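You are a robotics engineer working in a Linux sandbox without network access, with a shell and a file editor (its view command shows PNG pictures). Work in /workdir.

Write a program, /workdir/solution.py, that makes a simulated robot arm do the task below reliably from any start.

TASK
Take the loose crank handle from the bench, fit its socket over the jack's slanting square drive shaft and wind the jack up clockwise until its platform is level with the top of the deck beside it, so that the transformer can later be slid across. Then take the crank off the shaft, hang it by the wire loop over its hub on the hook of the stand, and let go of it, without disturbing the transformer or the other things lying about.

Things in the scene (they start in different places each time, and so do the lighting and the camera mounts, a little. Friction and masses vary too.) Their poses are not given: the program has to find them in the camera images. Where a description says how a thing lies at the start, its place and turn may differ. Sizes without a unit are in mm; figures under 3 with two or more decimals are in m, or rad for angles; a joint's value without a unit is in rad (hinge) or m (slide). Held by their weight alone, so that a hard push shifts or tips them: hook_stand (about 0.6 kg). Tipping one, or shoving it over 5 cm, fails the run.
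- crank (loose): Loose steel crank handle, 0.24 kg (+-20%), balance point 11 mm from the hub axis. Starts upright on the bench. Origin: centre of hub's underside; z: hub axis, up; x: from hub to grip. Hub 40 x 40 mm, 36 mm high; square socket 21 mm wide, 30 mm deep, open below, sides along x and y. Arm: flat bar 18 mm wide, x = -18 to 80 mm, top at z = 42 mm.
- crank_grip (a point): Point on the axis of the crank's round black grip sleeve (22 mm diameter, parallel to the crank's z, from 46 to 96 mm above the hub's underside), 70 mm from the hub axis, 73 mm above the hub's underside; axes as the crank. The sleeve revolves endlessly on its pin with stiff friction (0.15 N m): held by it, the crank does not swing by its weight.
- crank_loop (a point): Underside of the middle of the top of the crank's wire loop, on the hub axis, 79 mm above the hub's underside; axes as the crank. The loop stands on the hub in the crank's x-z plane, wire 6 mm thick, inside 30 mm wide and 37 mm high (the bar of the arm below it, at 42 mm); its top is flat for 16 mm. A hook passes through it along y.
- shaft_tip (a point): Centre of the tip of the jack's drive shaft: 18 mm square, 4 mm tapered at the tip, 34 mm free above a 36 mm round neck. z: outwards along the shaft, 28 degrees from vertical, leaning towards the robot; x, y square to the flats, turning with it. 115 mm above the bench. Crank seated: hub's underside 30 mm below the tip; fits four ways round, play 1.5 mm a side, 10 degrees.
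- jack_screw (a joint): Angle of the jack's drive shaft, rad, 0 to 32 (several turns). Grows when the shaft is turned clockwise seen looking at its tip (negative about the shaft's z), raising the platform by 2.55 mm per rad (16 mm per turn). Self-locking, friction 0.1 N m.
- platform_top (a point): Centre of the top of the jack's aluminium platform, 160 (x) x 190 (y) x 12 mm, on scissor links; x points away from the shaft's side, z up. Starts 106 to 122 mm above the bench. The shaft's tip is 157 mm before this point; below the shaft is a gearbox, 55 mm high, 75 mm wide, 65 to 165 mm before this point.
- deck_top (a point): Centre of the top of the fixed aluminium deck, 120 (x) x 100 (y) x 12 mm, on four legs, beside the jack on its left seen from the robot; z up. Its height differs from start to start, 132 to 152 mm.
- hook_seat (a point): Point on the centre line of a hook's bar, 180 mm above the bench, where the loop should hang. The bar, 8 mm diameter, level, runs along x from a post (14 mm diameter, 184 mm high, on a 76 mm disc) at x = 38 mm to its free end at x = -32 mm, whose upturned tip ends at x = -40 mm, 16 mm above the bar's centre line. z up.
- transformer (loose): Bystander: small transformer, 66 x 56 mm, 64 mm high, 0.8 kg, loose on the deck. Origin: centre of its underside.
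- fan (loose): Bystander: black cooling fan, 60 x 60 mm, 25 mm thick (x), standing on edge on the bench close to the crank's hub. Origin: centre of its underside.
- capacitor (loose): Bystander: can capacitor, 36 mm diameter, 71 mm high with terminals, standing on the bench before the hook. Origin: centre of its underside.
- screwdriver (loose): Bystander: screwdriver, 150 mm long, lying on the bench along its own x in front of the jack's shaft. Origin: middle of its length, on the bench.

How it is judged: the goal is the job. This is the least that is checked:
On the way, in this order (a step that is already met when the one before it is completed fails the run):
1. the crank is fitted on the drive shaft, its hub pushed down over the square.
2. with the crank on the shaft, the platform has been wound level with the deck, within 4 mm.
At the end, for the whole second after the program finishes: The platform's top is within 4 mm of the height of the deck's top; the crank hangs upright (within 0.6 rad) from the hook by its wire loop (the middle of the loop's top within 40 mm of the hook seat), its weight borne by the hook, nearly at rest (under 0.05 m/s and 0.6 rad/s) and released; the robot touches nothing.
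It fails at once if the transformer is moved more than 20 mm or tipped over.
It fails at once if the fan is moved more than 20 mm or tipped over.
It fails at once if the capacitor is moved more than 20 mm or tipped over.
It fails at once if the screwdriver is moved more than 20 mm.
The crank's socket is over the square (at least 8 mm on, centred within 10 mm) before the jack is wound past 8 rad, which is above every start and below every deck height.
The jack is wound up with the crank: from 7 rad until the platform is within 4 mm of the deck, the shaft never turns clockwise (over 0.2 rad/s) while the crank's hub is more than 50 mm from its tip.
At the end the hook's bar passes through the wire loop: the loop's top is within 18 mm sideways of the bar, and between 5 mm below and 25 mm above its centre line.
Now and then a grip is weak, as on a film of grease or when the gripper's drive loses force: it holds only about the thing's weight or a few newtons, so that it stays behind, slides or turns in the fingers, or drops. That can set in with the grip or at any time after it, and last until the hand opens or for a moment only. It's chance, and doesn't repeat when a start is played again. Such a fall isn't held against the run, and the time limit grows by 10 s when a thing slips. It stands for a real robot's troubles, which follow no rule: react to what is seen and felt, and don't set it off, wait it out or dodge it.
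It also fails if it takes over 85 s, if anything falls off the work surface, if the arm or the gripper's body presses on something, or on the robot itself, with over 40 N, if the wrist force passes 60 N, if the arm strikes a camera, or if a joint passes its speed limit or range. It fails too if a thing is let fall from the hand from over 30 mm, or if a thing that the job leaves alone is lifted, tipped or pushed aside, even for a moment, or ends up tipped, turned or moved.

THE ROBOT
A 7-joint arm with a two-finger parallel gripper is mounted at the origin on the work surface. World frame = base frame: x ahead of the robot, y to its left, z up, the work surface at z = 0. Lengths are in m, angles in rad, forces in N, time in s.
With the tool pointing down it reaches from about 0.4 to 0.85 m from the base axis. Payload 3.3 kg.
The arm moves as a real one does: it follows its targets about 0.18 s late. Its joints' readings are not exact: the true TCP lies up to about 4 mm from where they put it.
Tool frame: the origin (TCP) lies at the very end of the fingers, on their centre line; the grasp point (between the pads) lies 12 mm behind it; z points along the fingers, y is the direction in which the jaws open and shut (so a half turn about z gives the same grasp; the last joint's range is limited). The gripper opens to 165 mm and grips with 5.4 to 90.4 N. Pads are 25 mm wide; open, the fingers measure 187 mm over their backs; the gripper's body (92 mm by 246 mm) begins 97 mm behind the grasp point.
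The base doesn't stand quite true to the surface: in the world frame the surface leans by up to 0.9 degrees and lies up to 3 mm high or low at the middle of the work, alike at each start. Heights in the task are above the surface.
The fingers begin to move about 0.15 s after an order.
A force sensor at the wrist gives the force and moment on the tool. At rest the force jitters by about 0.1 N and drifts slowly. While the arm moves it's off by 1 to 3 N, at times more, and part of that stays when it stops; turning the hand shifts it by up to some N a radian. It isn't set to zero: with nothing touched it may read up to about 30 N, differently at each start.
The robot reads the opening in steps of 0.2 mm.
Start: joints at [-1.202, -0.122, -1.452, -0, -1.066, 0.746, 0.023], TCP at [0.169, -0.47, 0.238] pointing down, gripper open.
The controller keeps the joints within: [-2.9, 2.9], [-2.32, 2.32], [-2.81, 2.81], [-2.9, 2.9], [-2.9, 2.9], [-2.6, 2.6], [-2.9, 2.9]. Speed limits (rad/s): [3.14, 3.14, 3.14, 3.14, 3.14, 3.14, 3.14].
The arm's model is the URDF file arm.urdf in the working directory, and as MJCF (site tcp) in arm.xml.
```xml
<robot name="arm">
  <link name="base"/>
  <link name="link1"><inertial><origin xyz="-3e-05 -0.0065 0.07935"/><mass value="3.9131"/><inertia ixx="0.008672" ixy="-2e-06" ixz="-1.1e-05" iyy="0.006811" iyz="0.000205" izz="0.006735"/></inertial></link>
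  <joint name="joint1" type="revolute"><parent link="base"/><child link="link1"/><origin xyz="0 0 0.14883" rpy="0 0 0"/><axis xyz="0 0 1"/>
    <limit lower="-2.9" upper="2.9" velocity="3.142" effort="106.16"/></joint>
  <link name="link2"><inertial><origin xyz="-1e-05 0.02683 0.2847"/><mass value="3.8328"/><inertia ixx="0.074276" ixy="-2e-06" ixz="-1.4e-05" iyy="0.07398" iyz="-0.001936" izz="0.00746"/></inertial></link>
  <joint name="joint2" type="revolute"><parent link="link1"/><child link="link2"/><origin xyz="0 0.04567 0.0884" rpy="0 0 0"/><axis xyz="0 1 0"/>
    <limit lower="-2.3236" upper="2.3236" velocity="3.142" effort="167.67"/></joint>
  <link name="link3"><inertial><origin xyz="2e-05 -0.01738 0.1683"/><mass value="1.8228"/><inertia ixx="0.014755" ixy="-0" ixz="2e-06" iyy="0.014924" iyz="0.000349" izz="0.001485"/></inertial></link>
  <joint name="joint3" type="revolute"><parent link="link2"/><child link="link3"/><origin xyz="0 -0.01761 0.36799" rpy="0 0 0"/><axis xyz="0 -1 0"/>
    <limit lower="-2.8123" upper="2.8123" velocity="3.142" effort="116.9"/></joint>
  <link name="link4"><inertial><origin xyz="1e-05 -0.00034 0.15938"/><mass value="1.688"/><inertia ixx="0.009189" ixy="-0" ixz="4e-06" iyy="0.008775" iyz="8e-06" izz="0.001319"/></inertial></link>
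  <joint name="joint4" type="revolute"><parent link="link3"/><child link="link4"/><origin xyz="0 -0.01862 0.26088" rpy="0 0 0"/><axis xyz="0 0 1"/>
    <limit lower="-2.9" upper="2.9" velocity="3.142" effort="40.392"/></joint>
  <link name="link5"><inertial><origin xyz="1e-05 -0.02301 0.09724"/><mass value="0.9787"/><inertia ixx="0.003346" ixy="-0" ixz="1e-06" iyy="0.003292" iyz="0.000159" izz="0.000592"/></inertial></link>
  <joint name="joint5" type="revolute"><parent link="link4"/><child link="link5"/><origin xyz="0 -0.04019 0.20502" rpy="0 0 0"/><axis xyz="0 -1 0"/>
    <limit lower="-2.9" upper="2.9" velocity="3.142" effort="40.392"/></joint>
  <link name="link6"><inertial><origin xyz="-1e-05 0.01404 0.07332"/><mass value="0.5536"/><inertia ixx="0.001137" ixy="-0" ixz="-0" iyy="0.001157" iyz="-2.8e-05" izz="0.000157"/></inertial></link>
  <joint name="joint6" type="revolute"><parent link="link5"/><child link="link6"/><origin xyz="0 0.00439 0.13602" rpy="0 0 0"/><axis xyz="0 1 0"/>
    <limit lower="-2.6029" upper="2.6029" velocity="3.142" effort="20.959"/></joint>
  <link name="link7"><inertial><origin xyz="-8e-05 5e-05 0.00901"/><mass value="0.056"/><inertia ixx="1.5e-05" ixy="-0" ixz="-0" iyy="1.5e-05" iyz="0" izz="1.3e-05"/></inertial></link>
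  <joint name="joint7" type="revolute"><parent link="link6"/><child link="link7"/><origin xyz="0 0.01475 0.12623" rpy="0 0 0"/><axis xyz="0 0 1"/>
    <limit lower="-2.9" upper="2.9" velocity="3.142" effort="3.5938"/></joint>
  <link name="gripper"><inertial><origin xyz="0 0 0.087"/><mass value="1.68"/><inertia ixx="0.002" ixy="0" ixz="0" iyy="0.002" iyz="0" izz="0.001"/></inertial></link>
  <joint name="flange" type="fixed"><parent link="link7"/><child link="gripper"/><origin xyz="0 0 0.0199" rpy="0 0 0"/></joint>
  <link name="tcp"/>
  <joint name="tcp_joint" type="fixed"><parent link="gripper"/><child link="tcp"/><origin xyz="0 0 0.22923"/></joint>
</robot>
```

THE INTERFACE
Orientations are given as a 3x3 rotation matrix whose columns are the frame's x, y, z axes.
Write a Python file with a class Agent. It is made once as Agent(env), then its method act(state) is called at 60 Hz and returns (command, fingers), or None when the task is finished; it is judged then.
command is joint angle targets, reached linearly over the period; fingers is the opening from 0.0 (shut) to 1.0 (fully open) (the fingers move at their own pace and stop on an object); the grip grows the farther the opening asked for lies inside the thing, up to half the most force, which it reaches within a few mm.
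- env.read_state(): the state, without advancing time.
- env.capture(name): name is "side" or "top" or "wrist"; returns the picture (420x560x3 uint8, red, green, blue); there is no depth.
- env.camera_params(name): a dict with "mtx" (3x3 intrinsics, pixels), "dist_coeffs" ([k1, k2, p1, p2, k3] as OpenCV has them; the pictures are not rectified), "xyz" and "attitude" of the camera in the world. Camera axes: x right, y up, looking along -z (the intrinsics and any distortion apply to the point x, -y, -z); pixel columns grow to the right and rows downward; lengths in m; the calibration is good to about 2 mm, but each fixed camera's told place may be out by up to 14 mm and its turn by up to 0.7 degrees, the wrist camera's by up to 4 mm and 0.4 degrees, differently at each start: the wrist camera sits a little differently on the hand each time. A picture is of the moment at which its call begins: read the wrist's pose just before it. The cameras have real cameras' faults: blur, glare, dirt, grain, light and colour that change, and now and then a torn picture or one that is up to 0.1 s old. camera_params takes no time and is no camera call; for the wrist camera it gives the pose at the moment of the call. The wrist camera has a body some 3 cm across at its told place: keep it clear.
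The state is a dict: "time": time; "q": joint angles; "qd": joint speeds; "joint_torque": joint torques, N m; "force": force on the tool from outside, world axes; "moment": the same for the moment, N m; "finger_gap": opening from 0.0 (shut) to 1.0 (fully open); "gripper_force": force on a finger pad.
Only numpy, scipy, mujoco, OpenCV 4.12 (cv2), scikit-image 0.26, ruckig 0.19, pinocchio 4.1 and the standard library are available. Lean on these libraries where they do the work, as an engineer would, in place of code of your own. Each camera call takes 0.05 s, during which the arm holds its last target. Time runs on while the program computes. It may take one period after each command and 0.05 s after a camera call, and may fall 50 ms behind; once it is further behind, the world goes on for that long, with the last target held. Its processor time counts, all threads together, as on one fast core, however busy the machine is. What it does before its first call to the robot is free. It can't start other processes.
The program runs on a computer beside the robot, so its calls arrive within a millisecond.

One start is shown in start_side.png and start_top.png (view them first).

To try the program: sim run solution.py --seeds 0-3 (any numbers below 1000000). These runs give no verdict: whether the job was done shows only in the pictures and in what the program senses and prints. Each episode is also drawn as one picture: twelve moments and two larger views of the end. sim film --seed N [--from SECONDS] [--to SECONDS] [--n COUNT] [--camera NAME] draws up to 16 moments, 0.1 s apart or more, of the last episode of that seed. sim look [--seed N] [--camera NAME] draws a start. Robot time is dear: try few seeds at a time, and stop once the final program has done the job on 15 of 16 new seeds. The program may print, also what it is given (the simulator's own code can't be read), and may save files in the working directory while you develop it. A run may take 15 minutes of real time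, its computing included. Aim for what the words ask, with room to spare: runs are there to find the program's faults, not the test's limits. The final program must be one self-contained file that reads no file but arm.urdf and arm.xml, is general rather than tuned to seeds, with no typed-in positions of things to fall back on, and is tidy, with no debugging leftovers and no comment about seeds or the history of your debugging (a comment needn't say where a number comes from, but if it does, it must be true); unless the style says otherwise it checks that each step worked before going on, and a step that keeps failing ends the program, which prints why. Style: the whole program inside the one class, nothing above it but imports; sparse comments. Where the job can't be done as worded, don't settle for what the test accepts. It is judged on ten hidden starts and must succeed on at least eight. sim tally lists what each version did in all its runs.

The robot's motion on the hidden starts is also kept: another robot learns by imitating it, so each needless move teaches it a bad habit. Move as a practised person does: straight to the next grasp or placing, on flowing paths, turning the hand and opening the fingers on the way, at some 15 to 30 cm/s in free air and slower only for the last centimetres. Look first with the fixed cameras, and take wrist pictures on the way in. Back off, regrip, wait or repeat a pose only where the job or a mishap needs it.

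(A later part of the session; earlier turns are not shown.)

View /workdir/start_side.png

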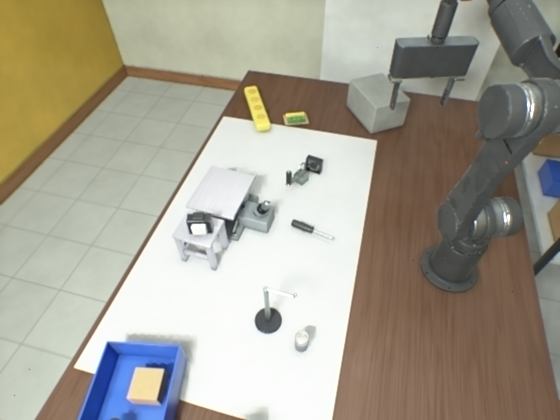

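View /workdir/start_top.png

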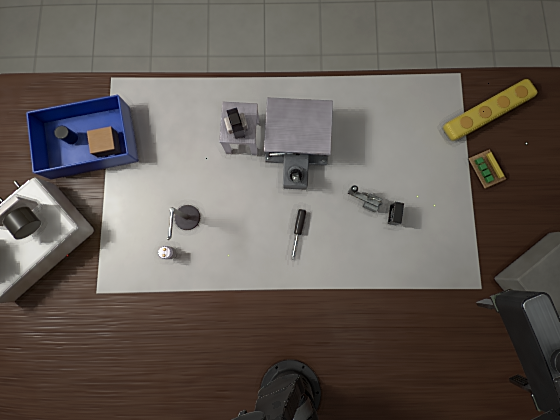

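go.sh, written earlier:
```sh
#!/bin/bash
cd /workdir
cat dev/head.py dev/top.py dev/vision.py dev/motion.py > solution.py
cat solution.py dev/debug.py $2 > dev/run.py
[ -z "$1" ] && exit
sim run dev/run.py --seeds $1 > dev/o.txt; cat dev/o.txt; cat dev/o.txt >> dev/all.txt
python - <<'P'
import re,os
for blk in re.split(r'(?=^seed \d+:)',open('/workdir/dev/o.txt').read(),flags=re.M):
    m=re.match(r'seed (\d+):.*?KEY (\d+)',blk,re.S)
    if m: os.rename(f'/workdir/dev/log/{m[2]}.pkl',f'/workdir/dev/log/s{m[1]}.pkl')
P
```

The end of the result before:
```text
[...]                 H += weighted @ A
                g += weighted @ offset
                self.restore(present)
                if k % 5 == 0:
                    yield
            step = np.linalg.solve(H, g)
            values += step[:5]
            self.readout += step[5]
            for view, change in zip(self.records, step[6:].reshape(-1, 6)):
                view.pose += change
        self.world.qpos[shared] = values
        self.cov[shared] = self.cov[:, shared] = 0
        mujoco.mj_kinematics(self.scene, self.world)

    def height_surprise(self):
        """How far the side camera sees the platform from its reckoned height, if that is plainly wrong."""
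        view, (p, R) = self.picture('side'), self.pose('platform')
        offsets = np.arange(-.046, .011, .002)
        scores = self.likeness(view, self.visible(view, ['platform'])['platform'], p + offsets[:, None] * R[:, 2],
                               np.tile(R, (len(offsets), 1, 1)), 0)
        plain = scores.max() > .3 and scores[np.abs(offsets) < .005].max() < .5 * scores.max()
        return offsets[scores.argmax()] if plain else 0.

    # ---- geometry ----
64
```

```bash
cd /workdir && cat dev/go.sh && dev/go.sh && md5sum solution.py && wc solution.py && sim tally | tail -30
```

```bash
cd /workdir && sed -n 1,620p solution.py
```

```text
#!/bin/bash
cd /workdir
cat dev/head.py dev/top.py dev/job.py dev/motion.py dev/vision.py dev/geo.py > solution.py
cat solution.py dev/debug.py $2 > dev/run.py
[ -z "$1" ] && exit
sim run dev/run.py --seeds $1 > dev/o.txt; cat dev/o.txt; cat dev/o.txt >> dev/all.txt
python - <<'P'
import re,os
for blk in re.split(r'(?=^seed \d+:)',open('/workdir/dev/o.txt').read(),flags=re.M):
    m=re.match(r'seed (\d+):.*?KEY (\d+)',blk,re.S)
    if m: os.rename(f'/workdir/dev/log/{m[2]}.pkl',f'/workdir/dev/log/s{m[1]}.pkl')
P
3d5d7c431e99db71d421db5a615673ad  solution.py
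 1434  8490 74444 solution.py
versions 1-5: 30 runs
version 6, dev/run.py: 3 runs, on seeds 1-3; peak wrist force 27 N, highest fall 35 mm, largest shift of a thing to be left alone 2 mm
version 7, dev/run.py: 8 runs, on seeds 3,6-12; peak wrist force 17 N, highest fall 0 mm, largest shift of a thing to be left alone 0 mm
version 8, dev/run.py: 8 runs, on seeds 0-7; peak wrist force 16 N, highest fall 69 mm, largest shift of a thing to be left alone 364 mm
version 9, dev/run.py: 3 runs, on seeds 0-1,4; peak wrist force 24 N, highest fall 72 mm, largest shift of a thing to be left alone 111 mm
version 10, dev/run.py: 2 runs, on seeds 0-1; peak wrist force 32 N, highest fall 70 mm, largest shift of a thing to be left alone 0 mm
version 11, dev/run.py: 3 runs, on seeds 13-15; peak wrist force 12 N, highest fall 0 mm, largest shift of a thing to be left alone 0 mm
version 12, dev/run.py: 8 runs, on seeds 100-107; peak wrist force 22 N, highest fall 0 mm, largest shift of a thing to be left alone 0 mm
version 13, dev/run.py: 4 runs, on seeds 100,102-103,106; peak wrist force 20 N, highest fall 0 mm, largest shift of a thing to be left alone 0 mm
version 14, dev/run.py: 3 runs, on seeds 102,107,204; peak wrist force 18 N, highest fall 0 mm, largest shift of a thing to be left alone 0 mm
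version 15, solution.py: 8 runs, on seeds 200-207; peak wrist force 19 N, highest fall 0 mm, largest shift of a thing to be left alone 0 mm
version 16, dev/run.py: 2 runs, on seeds 8,204; peak wrist force 12 N, highest fall 0 mm, largest shift of a thing to be left alone 0 mm
version 17, dev/run.py: 8 runs, on seeds 300-307; peak wrist force 13 N, highest fall 0 mm, largest shift of a thing to be left alone 0 mm
The program as it stands hasn't run.
```

```text
import itertools
from types import SimpleNamespace

import cv2
import mujoco
import numpy as np
from scipy.interpolate import RegularGridInterpolator
from scipy.spatial.transform import Rotation


class Agent:
    """Fits the crank on the jack, winds the platform level with the deck and hangs the crank on its hook."""

    TICK = 1 / 60
    LAG = .2
    CAMERA_TIME = .05
    SPEED = .27
    JOINT_SPEED = 1.9
    WINDING_SPEED = 2.6
    FULL_GAP = .165
    OPEN_GAP = .046
    DOWN = np.diag([-1., 1, -1])
    UP = np.array([0, 0, 1.])
    HUB = np.array([-.07, 0, -.073])  # the hub's underside, from the grip point, which is the crank's origin here
    RESTS = np.radians([(0, 0, 0), (0, 31, 0), (90, 0, 0), (-90, 0, 0), (0, -90, 0)])  # how the crank can lie
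    PROPPED = np.radians([(60, 0, 0), (-60, 0, 0)])
    WEIGHT = 2.35
    LIFT_PER_RAD = .00255
    PLAY = np.radians(10)
    HANGING_TILT = .1
    THREADING_RISE = .0255
    PIXEL_NOISE = 1.2
    READOUT = .026
    JACK = ['jack', 'platform', 'neck']
    DECK = ['legs', 'deck']
    STAND = ['stand', 'hook']
    FIXTURES = ['stand', 'hook', 'jack', 'platform', 'legs', 'deck', 'keep_out', 'shaft', 'neck']
    # Edges of the bracket in the wrist camera's view and of the open fingers, in the tool frame, mm.
    HAND_MARKS = [((-63.7, 11.3, -139), (-63.7, -13.5, -139)),
                  ((-63.7, 11.3, -139), (-58, 11.6, -140.4)), ((-63.7, -13.5, -139), (-58, -13.5, -140.4)),
                  ((-12.5, 82.5, -3.5), (12.5, 82.5, -3.5)), ((12.5, 82.5, -45), (12.5, 82.5, -3.5)),
                  ((-12.5, -82.5, -3.5), (12.5, -82.5, -3.5)), ((12.5, -82.5, -45), (12.5, -82.5, -3.5))]
    # Bearings of the hub from the fingers at which the wrist camera sees it; 0 is the camera's side.
    BEARINGS = np.radians([-45, -30, 0, 20, 40, 60, 75, 90, 105])

    def __init__(self, env):
        cv2.setNumThreads(1)
        self.env = env
        self.arm = mujoco.MjModel.from_xml_path('arm.xml')
        self.joints = mujoco.MjData(self.arm)
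        self.random = np.random.default_rng(0)
        self.build_scene()
        self.rectify, self.blind, self.records = {}, None, []
        self.readout = self.READOUT
        self.spin_votes = np.zeros(45)
        self.clock, self.lead, self.strokes, self.q, self.fingers = 0., 0., [], None, 1.
        self.angle = self.square = self.wound = 0.
        self.holding = self.on_shaft = self.level = False
        self.script = self.job()

    def act(self, state):
        self.state = state
        if self.q is None:
            self.q = np.array(state['q'])
            self.start = self.coordinates(*self.fk(self.q))
            self.origin = self.start.copy()
            self.force, self.tare = np.array(state['force']), np.zeros(3)
        self.force += .5 * (state['force'] - self.force)
        try:
            next(self.script)
        except StopIteration:
            return None
        except RuntimeError as error:
            print(f'Stopped: {error}.')
            return None
        period, self.lead = self.TICK + self.lead, 0.
        step = self.ik(*self.frame(self.target(self.clock + period)), self.q) - self.q
        pace = 1 / max(1, np.abs(step).max() / (self.JOINT_SPEED * period))
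        self.clock += pace * period
        self.q += pace * step
        return self.q.copy(), self.fingers

    # ---- the job; each step is a generator that yields once per control period ----

    def job(self):
        yield from self.survey()
        for _ in range(7):
            try:
                if not self.on_shaft and self.pose('crank')[1][2, 2] < .95:
                    yield from self.stand_up()
                    yield from self.locate()
                    continue
                yield from self.pick_up()
                if not self.level:
                    yield from self.seat()
                    yield from self.wind()
                if self.on_shaft:
                    yield from self.unseat()
                yield from self.hang()
                return
            except InterruptedError as mishap:
                print(f'Recovering: {mishap}.')
            yield from self.let_go()
            if (yield from self.locate()) == 'hook' and self.level:
                return
        raise RuntimeError('too many mishaps with the crank')

    def survey(self):
        for _ in range(2):
            self.lens = self.picture('wrist')
            if (yield from self.fit(self.lens, ['hand'], .45)) >= .45:
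                break
        p, R = self.pose('hand')
        self.blind = self.project(self.lens, p + R @ self.HAND_MARKS[0][0] / 1e3).astype(int)
        unknown = self.snapshot(), self.cov.copy()
        for least in (.42, .42, .38, .38):
            views = [self.picture('side'), self.picture('top')]
            missing = yield from self.find_fixtures(views)
            if not missing and (yield from self.find_on_bench(views, self.RESTS[:1], [[4, 4, .5, .3, .3, 4]], least)):
                self.home = self.pose('crank')
                return
            self.restore(unknown[0])
            self.cov = unknown[1].copy()
        raise RuntimeError(f'cannot find the {missing or "crank"}')

    def grip(self, bearing):
        """The crank's pose in the hand when held by its sleeve with the hub at this bearing."""
        return np.array([0, 0, -.018]), self.yawed(bearing) @ np.diag([1., -1, -1])

    def awkwardness(self, c):
        return (20 * max(0, abs(c[5] - np.arctan2(c[1], c[0])) - 2.6)
                + 300 * max(0, .025 - self.clearance(c, ['palm', 'hand'])))

    def pick_up(self):
        def cost(bearing):
            c = self.goal_for(*self.pose('crank'), self.grip(bearing))
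            return .5 * abs(c[5] - self.goal()[5]) + .5 * abs(c[5] - .3) + .8 * abs(bearing - 1.4) + self.awkwardness(c)

        bearing = min(self.BEARINGS, key=cost)
        yield from self.grasp(lambda: self.grip(bearing))

    def grasp(self, grip):
        def over(height):
            c = self.goal_for(*self.pose('crank'), grip())
            return c - np.r_[height * self.frame(c)[1][:, 2], 0, 0, 0]

        if self.clearance(over(0), ['palm']) < .003:
            raise RuntimeError('there is no room for the hand to reach the crank')
        self.fingers = self.OPEN_GAP / self.FULL_GAP
        self.travel(over(.085))
        if not (yield from self.watch(['crank'], lambda: over(.085), .45)):
            raise InterruptedError('the crank is not where it was seen')
        self.glide(over(0), 1.2)
        yield from self.wait(.3)
        yield from self.look(['crank'])
        self.glide(over(0), .45)
        self.tare = self.force.copy()
        while self.remaining() > 0:
            if self.felt() @ self.frame(self.goal())[1][:, 2] < -8:
                self.freeze()
                raise InterruptedError('a finger has landed on something')
            yield
        self.tare = self.force - self.WEIGHT * self.UP
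        for _ in range(3):
            self.fingers, until = 0., self.clock + .8
            while self.state['gripper_force'] < 30 and self.clock < until:
                yield
            if not .018 < self.gap() < .025:
                raise InterruptedError('the fingers have missed the sleeve')
            if self.state['gripper_force'] >= 30:
                break
            self.fingers = self.OPEN_GAP / self.FULL_GAP
            yield from self.wait(.4)
        else:
            raise InterruptedError('the grip is weak')
        self.move_hand_model(self.state)
        p, R = self.pose('crank', 'hand')
        self.gripped = p * [1, 0, 1], R
        self.place('held', *self.gripped, [1.5, .5, 1.5, 1.5, 1.5, 2.5])
        self.set_holding(True)

    def set_holding(self, holding):
        self.holding, self.unseen = holding, 0
        self.show('held', holding)
        self.show('crank', not holding)

    def on_axis(self, angle, depth, aside=0.):
        """Hand goal with the socket this far over the shaft and the crank's arm at this angle round it."""
        tip, axes = self.pose('neck')
        R = axes @ self.yawed(angle)
        return self.goal_for(tip + aside - depth * axes[:, 2] - R @ self.HUB, R)

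    def bearing(self):
        return self.yaw_of(self.pose('held', 'hand')[1])

    def rate_room(self):
        """Tabulate how cramped the hand is at each angle round the shaft, for each heading it may have."""
        tip, axes = self.pose('neck')
        headings, angles, costs = np.radians(np.arange(-135, 136, 15)), np.radians(np.arange(0, 361, 30)), []
        for heading in headings:
            hand = axes @ self.yawed(heading) @ self.DOWN
            circle = [self.coordinates(tip + axes @ self.yawed(a) @ [.07, 0, .025], hand) for a in angles]
            costs.append([self.awkwardness(c) for c in circle])
            yield from self.tick()
        table = RegularGridInterpolator((headings, angles), costs, bounds_error=False, fill_value=50)
        self.crowding = lambda heading, angle: table((heading, np.mod(angle, 2 * np.pi)))

    def seat(self):
        def best_angle():
            angles = np.radians(np.arange(0, 360, 5))
            if self.spin_votes.max() > .15:
                angles = self.yaw_of(self.pose('shaft', 'neck')[1]) + np.pi / 2 * np.arange(4)
            headings = self.wrap(angles + self.bearing() - np.pi)
            first_turn = self.crowding(headings[:, None], angles[:, None] - np.linspace(0, 6, 13))
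            costs = np.abs(headings - .35) + .3 * np.abs(self.wrap(angles - self.angle))
            return angles[np.argmin(costs + (first_turn * np.geomspace(2, .15, 13)).max(1))]

        def viewpoint():
            self.angle = best_angle()
            return self.on_axis(self.angle, -.045, .04 * self.frame(self.on_axis(self.angle, 0))[1][:, 0])

        if not self.on_shaft:
            self.angle = np.pi - self.bearing() + .35
            self.shift(.085 * self.UP, .9)
            yield from self.rate_room()
            yield from self.arrive(.5)
            yield from self.look()
            self.travel(viewpoint())
        for twists in ([.4, -.5], [.5, -1.3], [.5, -1.3]):
            if not self.on_shaft:
                if not (yield from self.watch(self.JACK, viewpoint, .25, ['shaft'])):
                    raise RuntimeError('the wrist camera cannot make out the jack')
                if self.in_view(['shaft']) > .6:
                    yield from self.look(self.JACK)
                self.angle = best_angle()
                self.correct(self.on_axis(self.angle, -.045))
                self.glide(self.on_axis(self.angle, -.008), .9, max(0, self.remaining() - .6))
                yield from self.arrive(.15)
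                yield from self.look(self.JACK)
                self.glide(self.on_axis(self.angle, -.008), .3)
                yield from self.arrive(.15)
                self.tare = self.force.copy()
            if (yield from self.insert(twists)):
                yield from self.look()
                if self.depth() > .024:
                    self.spin_votes[:] = 0
                    return
            self.shift((self.depth() + .04) * self.pose('neck')[1][:, 2], 1.)
            yield from self.arrive(.3)
            self.on_shaft = False
            self.spin_votes *= .2
            self.correct(viewpoint())
        raise RuntimeError('the socket does not go over the shaft')

    def depth(self):
        return self.pose('neck')[1][:, 2] @ (self.on_axis(self.angle, 0)[:3] - self.fk(self.state['q'])[0])

    def insert(self, twists):
        """Feel the socket down the shaft. Where it sits on the square's corners, twist it by the given angles."""
        axis = self.pose('neck')[1][:, 2]
        angle, speed, blocked, until = self.angle, 0., 0., self.clock + 8
        while self.clock < until:
            depth, push = self.depth(), self.felt() @ axis
            if not self.on_shaft:
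                self.on_shaft, self.square = depth > .012, self.angle
            if depth > .025 and push > 2.5 or depth > .034:
                self.origin[:3] += axis * (axis @ (self.fk(self.state['q'])[0] - self.goal()[:3]) + .0005)
                return True
            wanted = (.045 if .007 < depth < .018 else .018) * np.clip(1 - push / 5, -.5, 1)
            speed += np.clip(wanted - speed, -.01, .004)
            self.origin[:3] -= self.TICK * speed * axis
            self.comply(axis)
            blocked = blocked + self.TICK if depth < .009 and (push > 3 or blocked) else 0.
            if blocked > .3 and depth < .0075:
                if not twists:
                    return False
                step = np.clip(angle + twists[0] - self.angle, -.5 * self.TICK, .5 * self.TICK)
                self.origin += self.on_axis(self.angle + step, 0) - self.on_axis(self.angle, 0)
                self.angle += step
                twists = twists[int(abs(step) < 1e-6):]
            yield from self.tick()
        return False

    def comply(self, axis):
        self.origin[:3] += self.TICK * .0008 * self.beyond(self.felt() - self.felt() @ axis * axis, 1.5)

    def turn_shaft(self, angle):
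        self.square += angle
        self.wound -= angle
        self.world.qpos[self.dofs['shaft']][5] += angle
        self.scene.body('platform').pos[2] -= self.LIFT_PER_RAD * angle
        mujoco.mj_kinematics(self.scene, self.world)

    def follow_crank(self):
        """Bring the model's crank, shaft and platform up to date with the hand's way round the shaft."""
        (p, R), (offset, held) = self.fk(self.state['q']), self.pose('held', 'hand')
        arm = p + R @ offset - self.centre
        self.world.qpos[self.dofs['held']][5] += self.yaw_of((R @ held).T @ arm[:, None])
        self.angle += self.wrap(self.yaw_of(self.pose('neck')[1].T @ arm[:, None]) - self.angle)
        slack = self.angle - self.square
        self.turn_shaft(slack - np.clip(slack, -self.PLAY, self.PLAY))

    def shortfall(self):
        return self.pose('deck', 'platform')[0][2]

    def plan_headings(self, heading, first, last, aim):
        """The hand's headings over the rest of the winding, by dynamic programming: steady, clear of things and,
        if it is to aim, ending with the hub in the camera's view. The last one may be reached at a standstill."""
        headings, turns = heading + np.radians(3) * np.arange(-60, 61), np.arange(-5, 6)
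        angles = np.linspace(first, last, int(2 * abs(last - first)) + 2)
        bearings = self.wrap(self.bearing() + self.angle - last + headings - heading - .5)
        back = np.copysign(1.4 * self.PLAY, first - last)
        cost = aim * 8 * np.clip(np.abs(bearings) - 1.15, 0, .7) + 3 * self.crowding(headings + back, last + back)
        crowding = self.crowding(headings, angles[:, None])
        stages = [(row, .02 * turns ** 2) for row in crowding[1:]] + [(crowding[-1] / 3, .1 * np.abs(turns))] * 8
        choices, path = [], [len(headings) // 2]
        for row, effort in stages[::-1]:
            options = np.lib.stride_tricks.sliding_window_view(np.pad(cost + row, 5, constant_values=1e6), 11) + effort
< truncated lines 319-329 >
...turn min(angle, self.square + self.wound - (3.6 if deck_edges() > 60 else 7.5))

        def deck_edges():
            return sum(view.deck_edges for view in self.records if view.camera == 'wrist')

        axes = self.pose('neck')[1]
        axis = axes[:, 2]
        (p, hand), (offset, held) = self.frame(self.goal()), self.pose('held', 'hand')
        self.origin, self.strokes = self.goal(), []
        grip = p + hand @ offset
        self.centre = grip - .07 * self.unit(np.cross(np.cross(axis, hand @ held[:, 0]), axis))
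        self.angle += self.wrap(self.yaw_of(axes.T @ (grip - self.centre)[:, None]) - self.angle)
        heading = first_heading = self.yaw_of(axes.T @ hand @ self.DOWN)
        angle, direction, speed, twist_rate, ahead = self.angle, -1, 0., 0., np.inf
        looking, due, planned, until = None, self.clock, False, self.clock + 25
        while self.wound < 24 and self.clock < until:
            self.follow_crank()
            unsure = deck_edges() < 160 and len(self.records) < 12
            if looking is None and self.clock > due and (unsure or ahead > 1 and len(self.records) < 9):
                due = self.clock + .08
                if self.in_view(['deck']) > (.2 if unsure and self.wound > 3 else .33):
                    looking, due = self.measure_level(), self.clock + .35
            if looking is not None and next(looking, 'done') == 'done':
                looking, planned = None, False
            ahead, force, period = (last_angle() - angle) * direction, self.felt(), self.TICK + self.lead
            if np.linalg.norm(force) > 25:
                raise InterruptedError('the crank binds')
            if not planned:
                angles, headings, last_heading = self.plan_headings(heading, angle, last_angle(), deck_edges() > 60)
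                planned = True
            if ahead < .03 and abs(speed) < .3 and looking is None and abs(last_heading - heading) < .03:
                if deck_edges() <= 60:
                    raise RuntimeError('the wrist camera cannot make out the deck')
                self.scene.body('platform').pos[2] += self.height_surprise()
                mujoco.mj_kinematics(self.scene, self.world)
                if abs(self.shortfall()) < .0015:
                    self.level = True
                    return
                direction, planned = -np.sign(self.shortfall()), False
            fastest = self.WINDING_SPEED * np.clip(2.2 - np.linalg.norm(force) / 10, .2, 1)
            speed += np.clip(direction * min(fastest, np.sqrt(6 * max(ahead, 0))) - speed, -.08, .08)
            angle += speed * period
            wanted = np.interp(direction * angle + .5, direction * angles, headings, right=last_heading)
            twist_rate += np.clip(np.clip(5 * (wanted - heading), -1.3, 1.3) - twist_rate, -.09, .09)
            heading += twist_rate * period
            outward = axes @ self.yawed(self.angle)[:, 0]
            self.centre += self.TICK * .0005 * sum(self.beyond(force @ d * d, 2.5) for d in (outward, axis))
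            # The arm's lag shrinks a circle, so it is asked for a slightly wider one.
            grip = self.centre + axes @ self.yawed(angle)[:, 0] * .07 * (1 + .003 * speed ** 2)
            turned = self.turn(axis * (heading - first_heading)) @ hand
            self.origin = self.coordinates(grip - turned @ offset, turned)
            yield from self.tick()
        raise RuntimeError('the platform does not come level')

    def unseat(self):
        axes = self.pose('neck')[1]
        axis, seated = axes[:, 2], self.fk(self.state['q'])[0]
        # Turning back into the play unloads the square; tipping the hub up keeps the one-sided pull from wedging it.
        socket, (p, R) = self.centre - .058 * axis, self.frame(self.goal())
        turn = self.turn(1.4 * (self.square - self.angle) * axis + .035 * axes @ self.yawed(self.angle)[:, 1])
        self.glide(self.coordinates(socket + turn @ (p - socket) + .002 * axis, turn @ R), .45)
        self.shift(.08 * axis, 1.25, .25)
        while self.remaining() > .42:
            if self.on_shaft:
                self.follow_crank()
                self.on_shaft = axis @ (self.fk(self.state['q'])[0] - seated) < .022
            self.comply(axis)
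            if np.linalg.norm(self.felt()) > 30:
                self.freeze()
                raise InterruptedError('the crank sticks on the shaft')
            yield from self.tick()
        self.on_shaft = False
        self.loosen('held', [.5, .2, .5, 1, 1, 2])
        yield from self.look()
        # A crank that has slid down the fingers needs that much more lift.
        self.shift(axis * max(0, (self.pose('held', 'hand')[0] - self.gripped[0])[2]), .4)

    def at_hook(self, side, along, rise, across=0.):
        """Pose of the crank, tilted as it will hang, with its loop this far above where it rests on the bar."""
        seat, axes = self.pose('hook')
        R = axes @ self.yawed(side * np.pi / 2) @ self.turn([0, self.HANGING_TILT, 0])
        return seat + axes @ [along, 0, rise] - R @ (self.HUB + [across, 0, .075]), R

    def hang(self):
        def goal(along, rise=self.THREADING_RISE, across=0.):
            return self.goal_for(*self.at_hook(side, along, rise, across))

        def cost(side):
            c = self.goal_for(*self.at_hook(side, 0, 0))
            return abs(c[5] - self.goal()[5]) + self.awkwardness(c)

        if self.pose('held')[0][2] < .1:
            self.shift(.1 * self.UP, 1.)
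            yield from self.arrive(.6)
            yield from self.look()
        side = min((1, -1), key=cost)
        away = -self.pose('hook')[1][:, 0]
        self.travel(goal(-.085), [away, self.unit(away + self.UP), self.UP])
        for _ in range(3):
            if not (yield from self.watch(self.STAND, lambda: goal(-.085), .35, ['hook'])):
                raise RuntimeError('the wrist camera cannot make out the hook')
            if (yield from self.look(self.STAND)) < .25 and self.in_view(self.STAND) > .5:
                continue
            self.correct(goal(-.085))
            self.glide(goal(0), 1.2, max(0, self.remaining() - .45))
            yield from self.arrive(.3)
            view = yield from self.snap()
            yield from self.fit(view, ['held'], .5)
            yield from self.fit(view, self.STAND)
            self.glide(goal(0, .01, .004), .6)
            yield from self.arrive(0)
            if (yield from self.lower(.021, .016, 1.8)):
                break
            self.glide(goal(0), .6)
            self.glide(goal(-.085), 1.2, .4)
            self.loosen('stand', [3, 3, 2, 0, 0, 3])
            yield from self.arrive(.3)
        else:
            raise RuntimeError('the hook does not take the weight')
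        yield from self.release(.6)
        self.shift(-.075 * self.frame(self.goal())[1][:, 2], 1.)
        yield from self.arrive(.1)
        if not (yield from self.hangs([side])):
            raise InterruptedError('the crank is not on the hook')

    def lower(self, distance, speed, weight):
        """Go down until something bears this much of the load."""
        self.tare = self.force.copy()
        for _ in range(int(distance / speed / self.TICK)):
            self.origin[2] -= speed * self.TICK
            yield from self.tick()
            if self.felt()[2] > weight:
                self.origin[2] += self.fk(self.state['q'])[0][2] - self.goal()[2]
                return True
        return False

    def release(self, seconds):
        self.move_hand_model(self.state)
        self.place('crank', *self.pose('held', 'bench'), [3, 3, 2, 3, 3, 3])
        self.set_holding(False)
        for gap in np.linspace(.02, .03, int(seconds / self.TICK)):
            self.fingers = gap / self.FULL_GAP
            yield
        self.fingers = self.OPEN_GAP / self.FULL_GAP
        yield from self.wait(.2)

    def hangs(self, sides):
        """Whether the crank is seen hanging from the bar by its loop; waits while it swings."""
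        last = None
        for attempt in range(20):
            if last is None:
                p, R = self.at_hook(sides[attempt % len(sides)], 0, 0, .004)
                self.place('crank', *self.relative(p, R, 'bench'), [6, 6, 6, 5, 5, 6])
            else:
                self.loosen('crank', [2, 2, 3, 3, 3, 3])
            if (yield from self.look(['crank'])) > .45:
                p, R = self.pose('crank', 'hook')
                along, across, up = p + R @ (self.HUB + [0, 0, .079])
                if abs(along) > .035 or abs(across) > .013 or not -.005 < up < .015 or R[2, 2] < .88:
                    return False
                if last is not None and np.linalg.norm(self.rotvec(R @ last.T)) < .03:
                    return True
                last = R
            elif last is None and attempt >= 3:
                return False
            yield from self.wait(.05)
        raise RuntimeError('the crank keeps swinging')

    # ---- mishaps ----

    def let_go(self):
        """Let go of the crank: on the shaft if it is there, else on the bench."""
        self.brake()
        self.move_hand_model(self.state)
        if self.holding and not self.on_shaft and self.gap() > .017:
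            try:
                if np.linalg.norm(self.pose('held', 'neck')[0]) < .14:
                    self.shift(.04 * self.pose('neck')[1][:, 2], .7)
                    yield from self.arrive(.3)
                yield from self.set_down()
            except InterruptedError:
                self.brake()
        if self.holding:
            yield from self.release(0)
        self.fingers = self.OPEN_GAP / self.FULL_GAP
        yield from self.wait(.15)

    def locate(self):
        """Back away and look for the crank, first where it was let go. Returns what it rests on."""
        p, R = self.pose('crank')
        hub = p + R @ self.HUB
        self.shift(-.08 * self.frame(self.goal())[1][:, 2], .9)
        yield from self.arrive(.35)
        tip, axes = self.pose('neck')
        if np.linalg.norm(hub - tip) < .09:
            hand = axes @ self.yawed(.35) @ self.DOWN
            self.travel(self.coordinates(tip + hand @ [.11, 0, -.16], hand))
            yield from self.arrive(0)
            if (yield from self.find_on_shaft()):
                return 'shaft'
        self.on_shaft = False
        hand = self.yawed(np.arctan2(hub[1], hub[0])) @ self.DOWN
        self.travel(self.coordinates(np.r_[hub[:2], .32] + .08 * hand[:, 0], hand))
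        yield from self.arrive(0)
        if np.linalg.norm(hub - self.pose('hook')[0]) < .09 and (yield from self.hangs([1, -1])):
            return 'hook'
        spreads = [5, 5, 3, 7, 7, 5], [5, 5, 2, 5, 5, 3], [3, 3, 1.5, 2, 2, 3]
        for cameras, least in [(['wrist'], .54)] + [(['side', 'top'], .5)] * 2:
            if 'top' in cameras:
                self.travel(self.start + [0, 0, .06, 0, 0, 0])
                yield from self.arrive(0)
            views = [self.picture(camera) for camera in cameras]
            if (yield from self.find_on_bench(views, [*self.RESTS, *self.PROPPED], spreads, least)):
                return 'bench'
        raise RuntimeError('cannot find the crank after losing it')

    def stand_up(self):
        """Take a fallen crank by its sleeve, the hand leaning towards it as far as there is room, and right it."""
        def grip(lean, roll, flip):
            p, R = self.pose('crank', 'bench')
            jaws = self.turn(roll * R[:, 2]) @ self.unit(np.cross(self.UP, R[:, 2]))
            fingers = self.turn(lean * jaws) @ self.unit(jaws[2] * jaws - self.UP)
            hand = np.c_[np.cross(flip * jaws, fingers), flip * jaws, fingers]
            room = p[2] - .004 - np.abs(hand[2, :2]) @ [.013, .03]
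            return np.array([0, 0, -np.clip(room / -fingers[2], .003, .014)]), hand.T @ R

        def cost(way):
            c = self.goal_for(*self.pose('crank'), grip(*way))
            return .2 * abs(c[5] - self.goal()[5]) - 3 * way[0] + 4 * abs(way[1]) + self.awkwardness(c)

        ways = itertools.product(np.radians([45, 35, 25, 15, 0, -15]), np.radians([0, 14, -14]), (1, -1))
        way = min(ways, key=cost)
        self.loosen('crank', [2, 2, 4, 3, 3, 0])
        yield from self.grasp(lambda: grip(*way))
        self.shift(.1 * self.UP, 1.)
        yield from self.arrive(.3)
        yield from self.set_down()

    def set_down(self):
        """Put the crank back where it first stood, as nearly upright as the hand can lean."""
        def goal(yaw, height):
            (p, R), (offset, held) = self.home, self.pose('held', 'hand')
            hub = p + R @ (self.HUB + [.015, 0, 0])
            R = R @ self.yawed(yaw)
            c = self.goal_for(hub - R @ self.HUB, R)
            c[3:5] *= min(1, 1 / np.linalg.norm(c[3:5]))
            lowest = ((self.edges['held'][:, :3] @ held.T + offset) @ self.frame(c)[1][2]).min()
            c[2] = hub[2] + height - (lowest if not self.unseen else -.11)
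            return c

        yaw = min(np.radians([0, 30, -30, 60, -60, 90, -90]), key=lambda a: abs(a) + self.awkwardness(goal(a, 0)))
        if np.linalg.norm((goal(yaw, 0) - self.goal())[:2]) > .04:
            self.travel(goal(yaw, .09))
        self.glide(goal(yaw, .012), 1.1, max(0, self.remaining() - .4))
        yield from self.arrive(0)
        yield from self.lower(.012 + .09 * bool(self.unseen) + .015, .025, 2.5)
        yield from self.release(.3)

    # ---- motion: the hand's path is a sum of smooth, overlapping strokes ----

    def fk(self, q):
        self.joints.qpos[:] = q
        mujoco.mj_kinematics(self.arm, self.joints)
        return self.joints.site_xpos[0].copy(), self.joints.site_xmat[0].reshape(3, 3).copy()

    def jacobian(self):
        J = np.zeros((6, 7))
        mujoco.mj_comPos(self.arm, self.joints)
        mujoco.mj_jacSite(self.arm, self.joints, J[:3], J[3:], 0)
        return J

    def ik(self, p, R, start):
        q, posture = start.copy(), np.array([0, 0, 0, 0, 1., 1, 0])
        for _ in range(3):
            at, axes = self.fk(q)
            J = np.vstack([self.jacobian(), posture])
            error = np.r_[p - at, self.rotvec(R @ axes.T), -.32 - posture @ q]
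            q += np.linalg.solve(J.T @ J + 1e-5 * np.eye(7), J.T @ error)
        return np.clip(q, *(self.arm.jnt_range.T * .985))

    def coordinates(self, p, R):
        """A hand pose as position, tilt and heading; the heading is unwrapped to suit the last joint."""
        tilt = self.unit(np.cross(-self.UP, R[:, 2])) * np.arccos(np.clip(-R[2, 2], -1, 1))
        azimuth = np.arctan2(p[1], p[0])
        return np.r_[p, tilt[:2], azimuth + self.wrap(self.yaw_of(self.turn(-tilt) @ R @ self.DOWN) - azimuth)]

    def frame(self, c):
        return c[:3], self.turn([c[3], c[4], 0]) @ self.yawed(c[5]) @ self.DOWN

    def goal_for(self, p, R, held=None):
        """Where to send the hand so that the crank comes to the pose p, R."""
        offset, axes = held or self.pose('held', 'hand')
```

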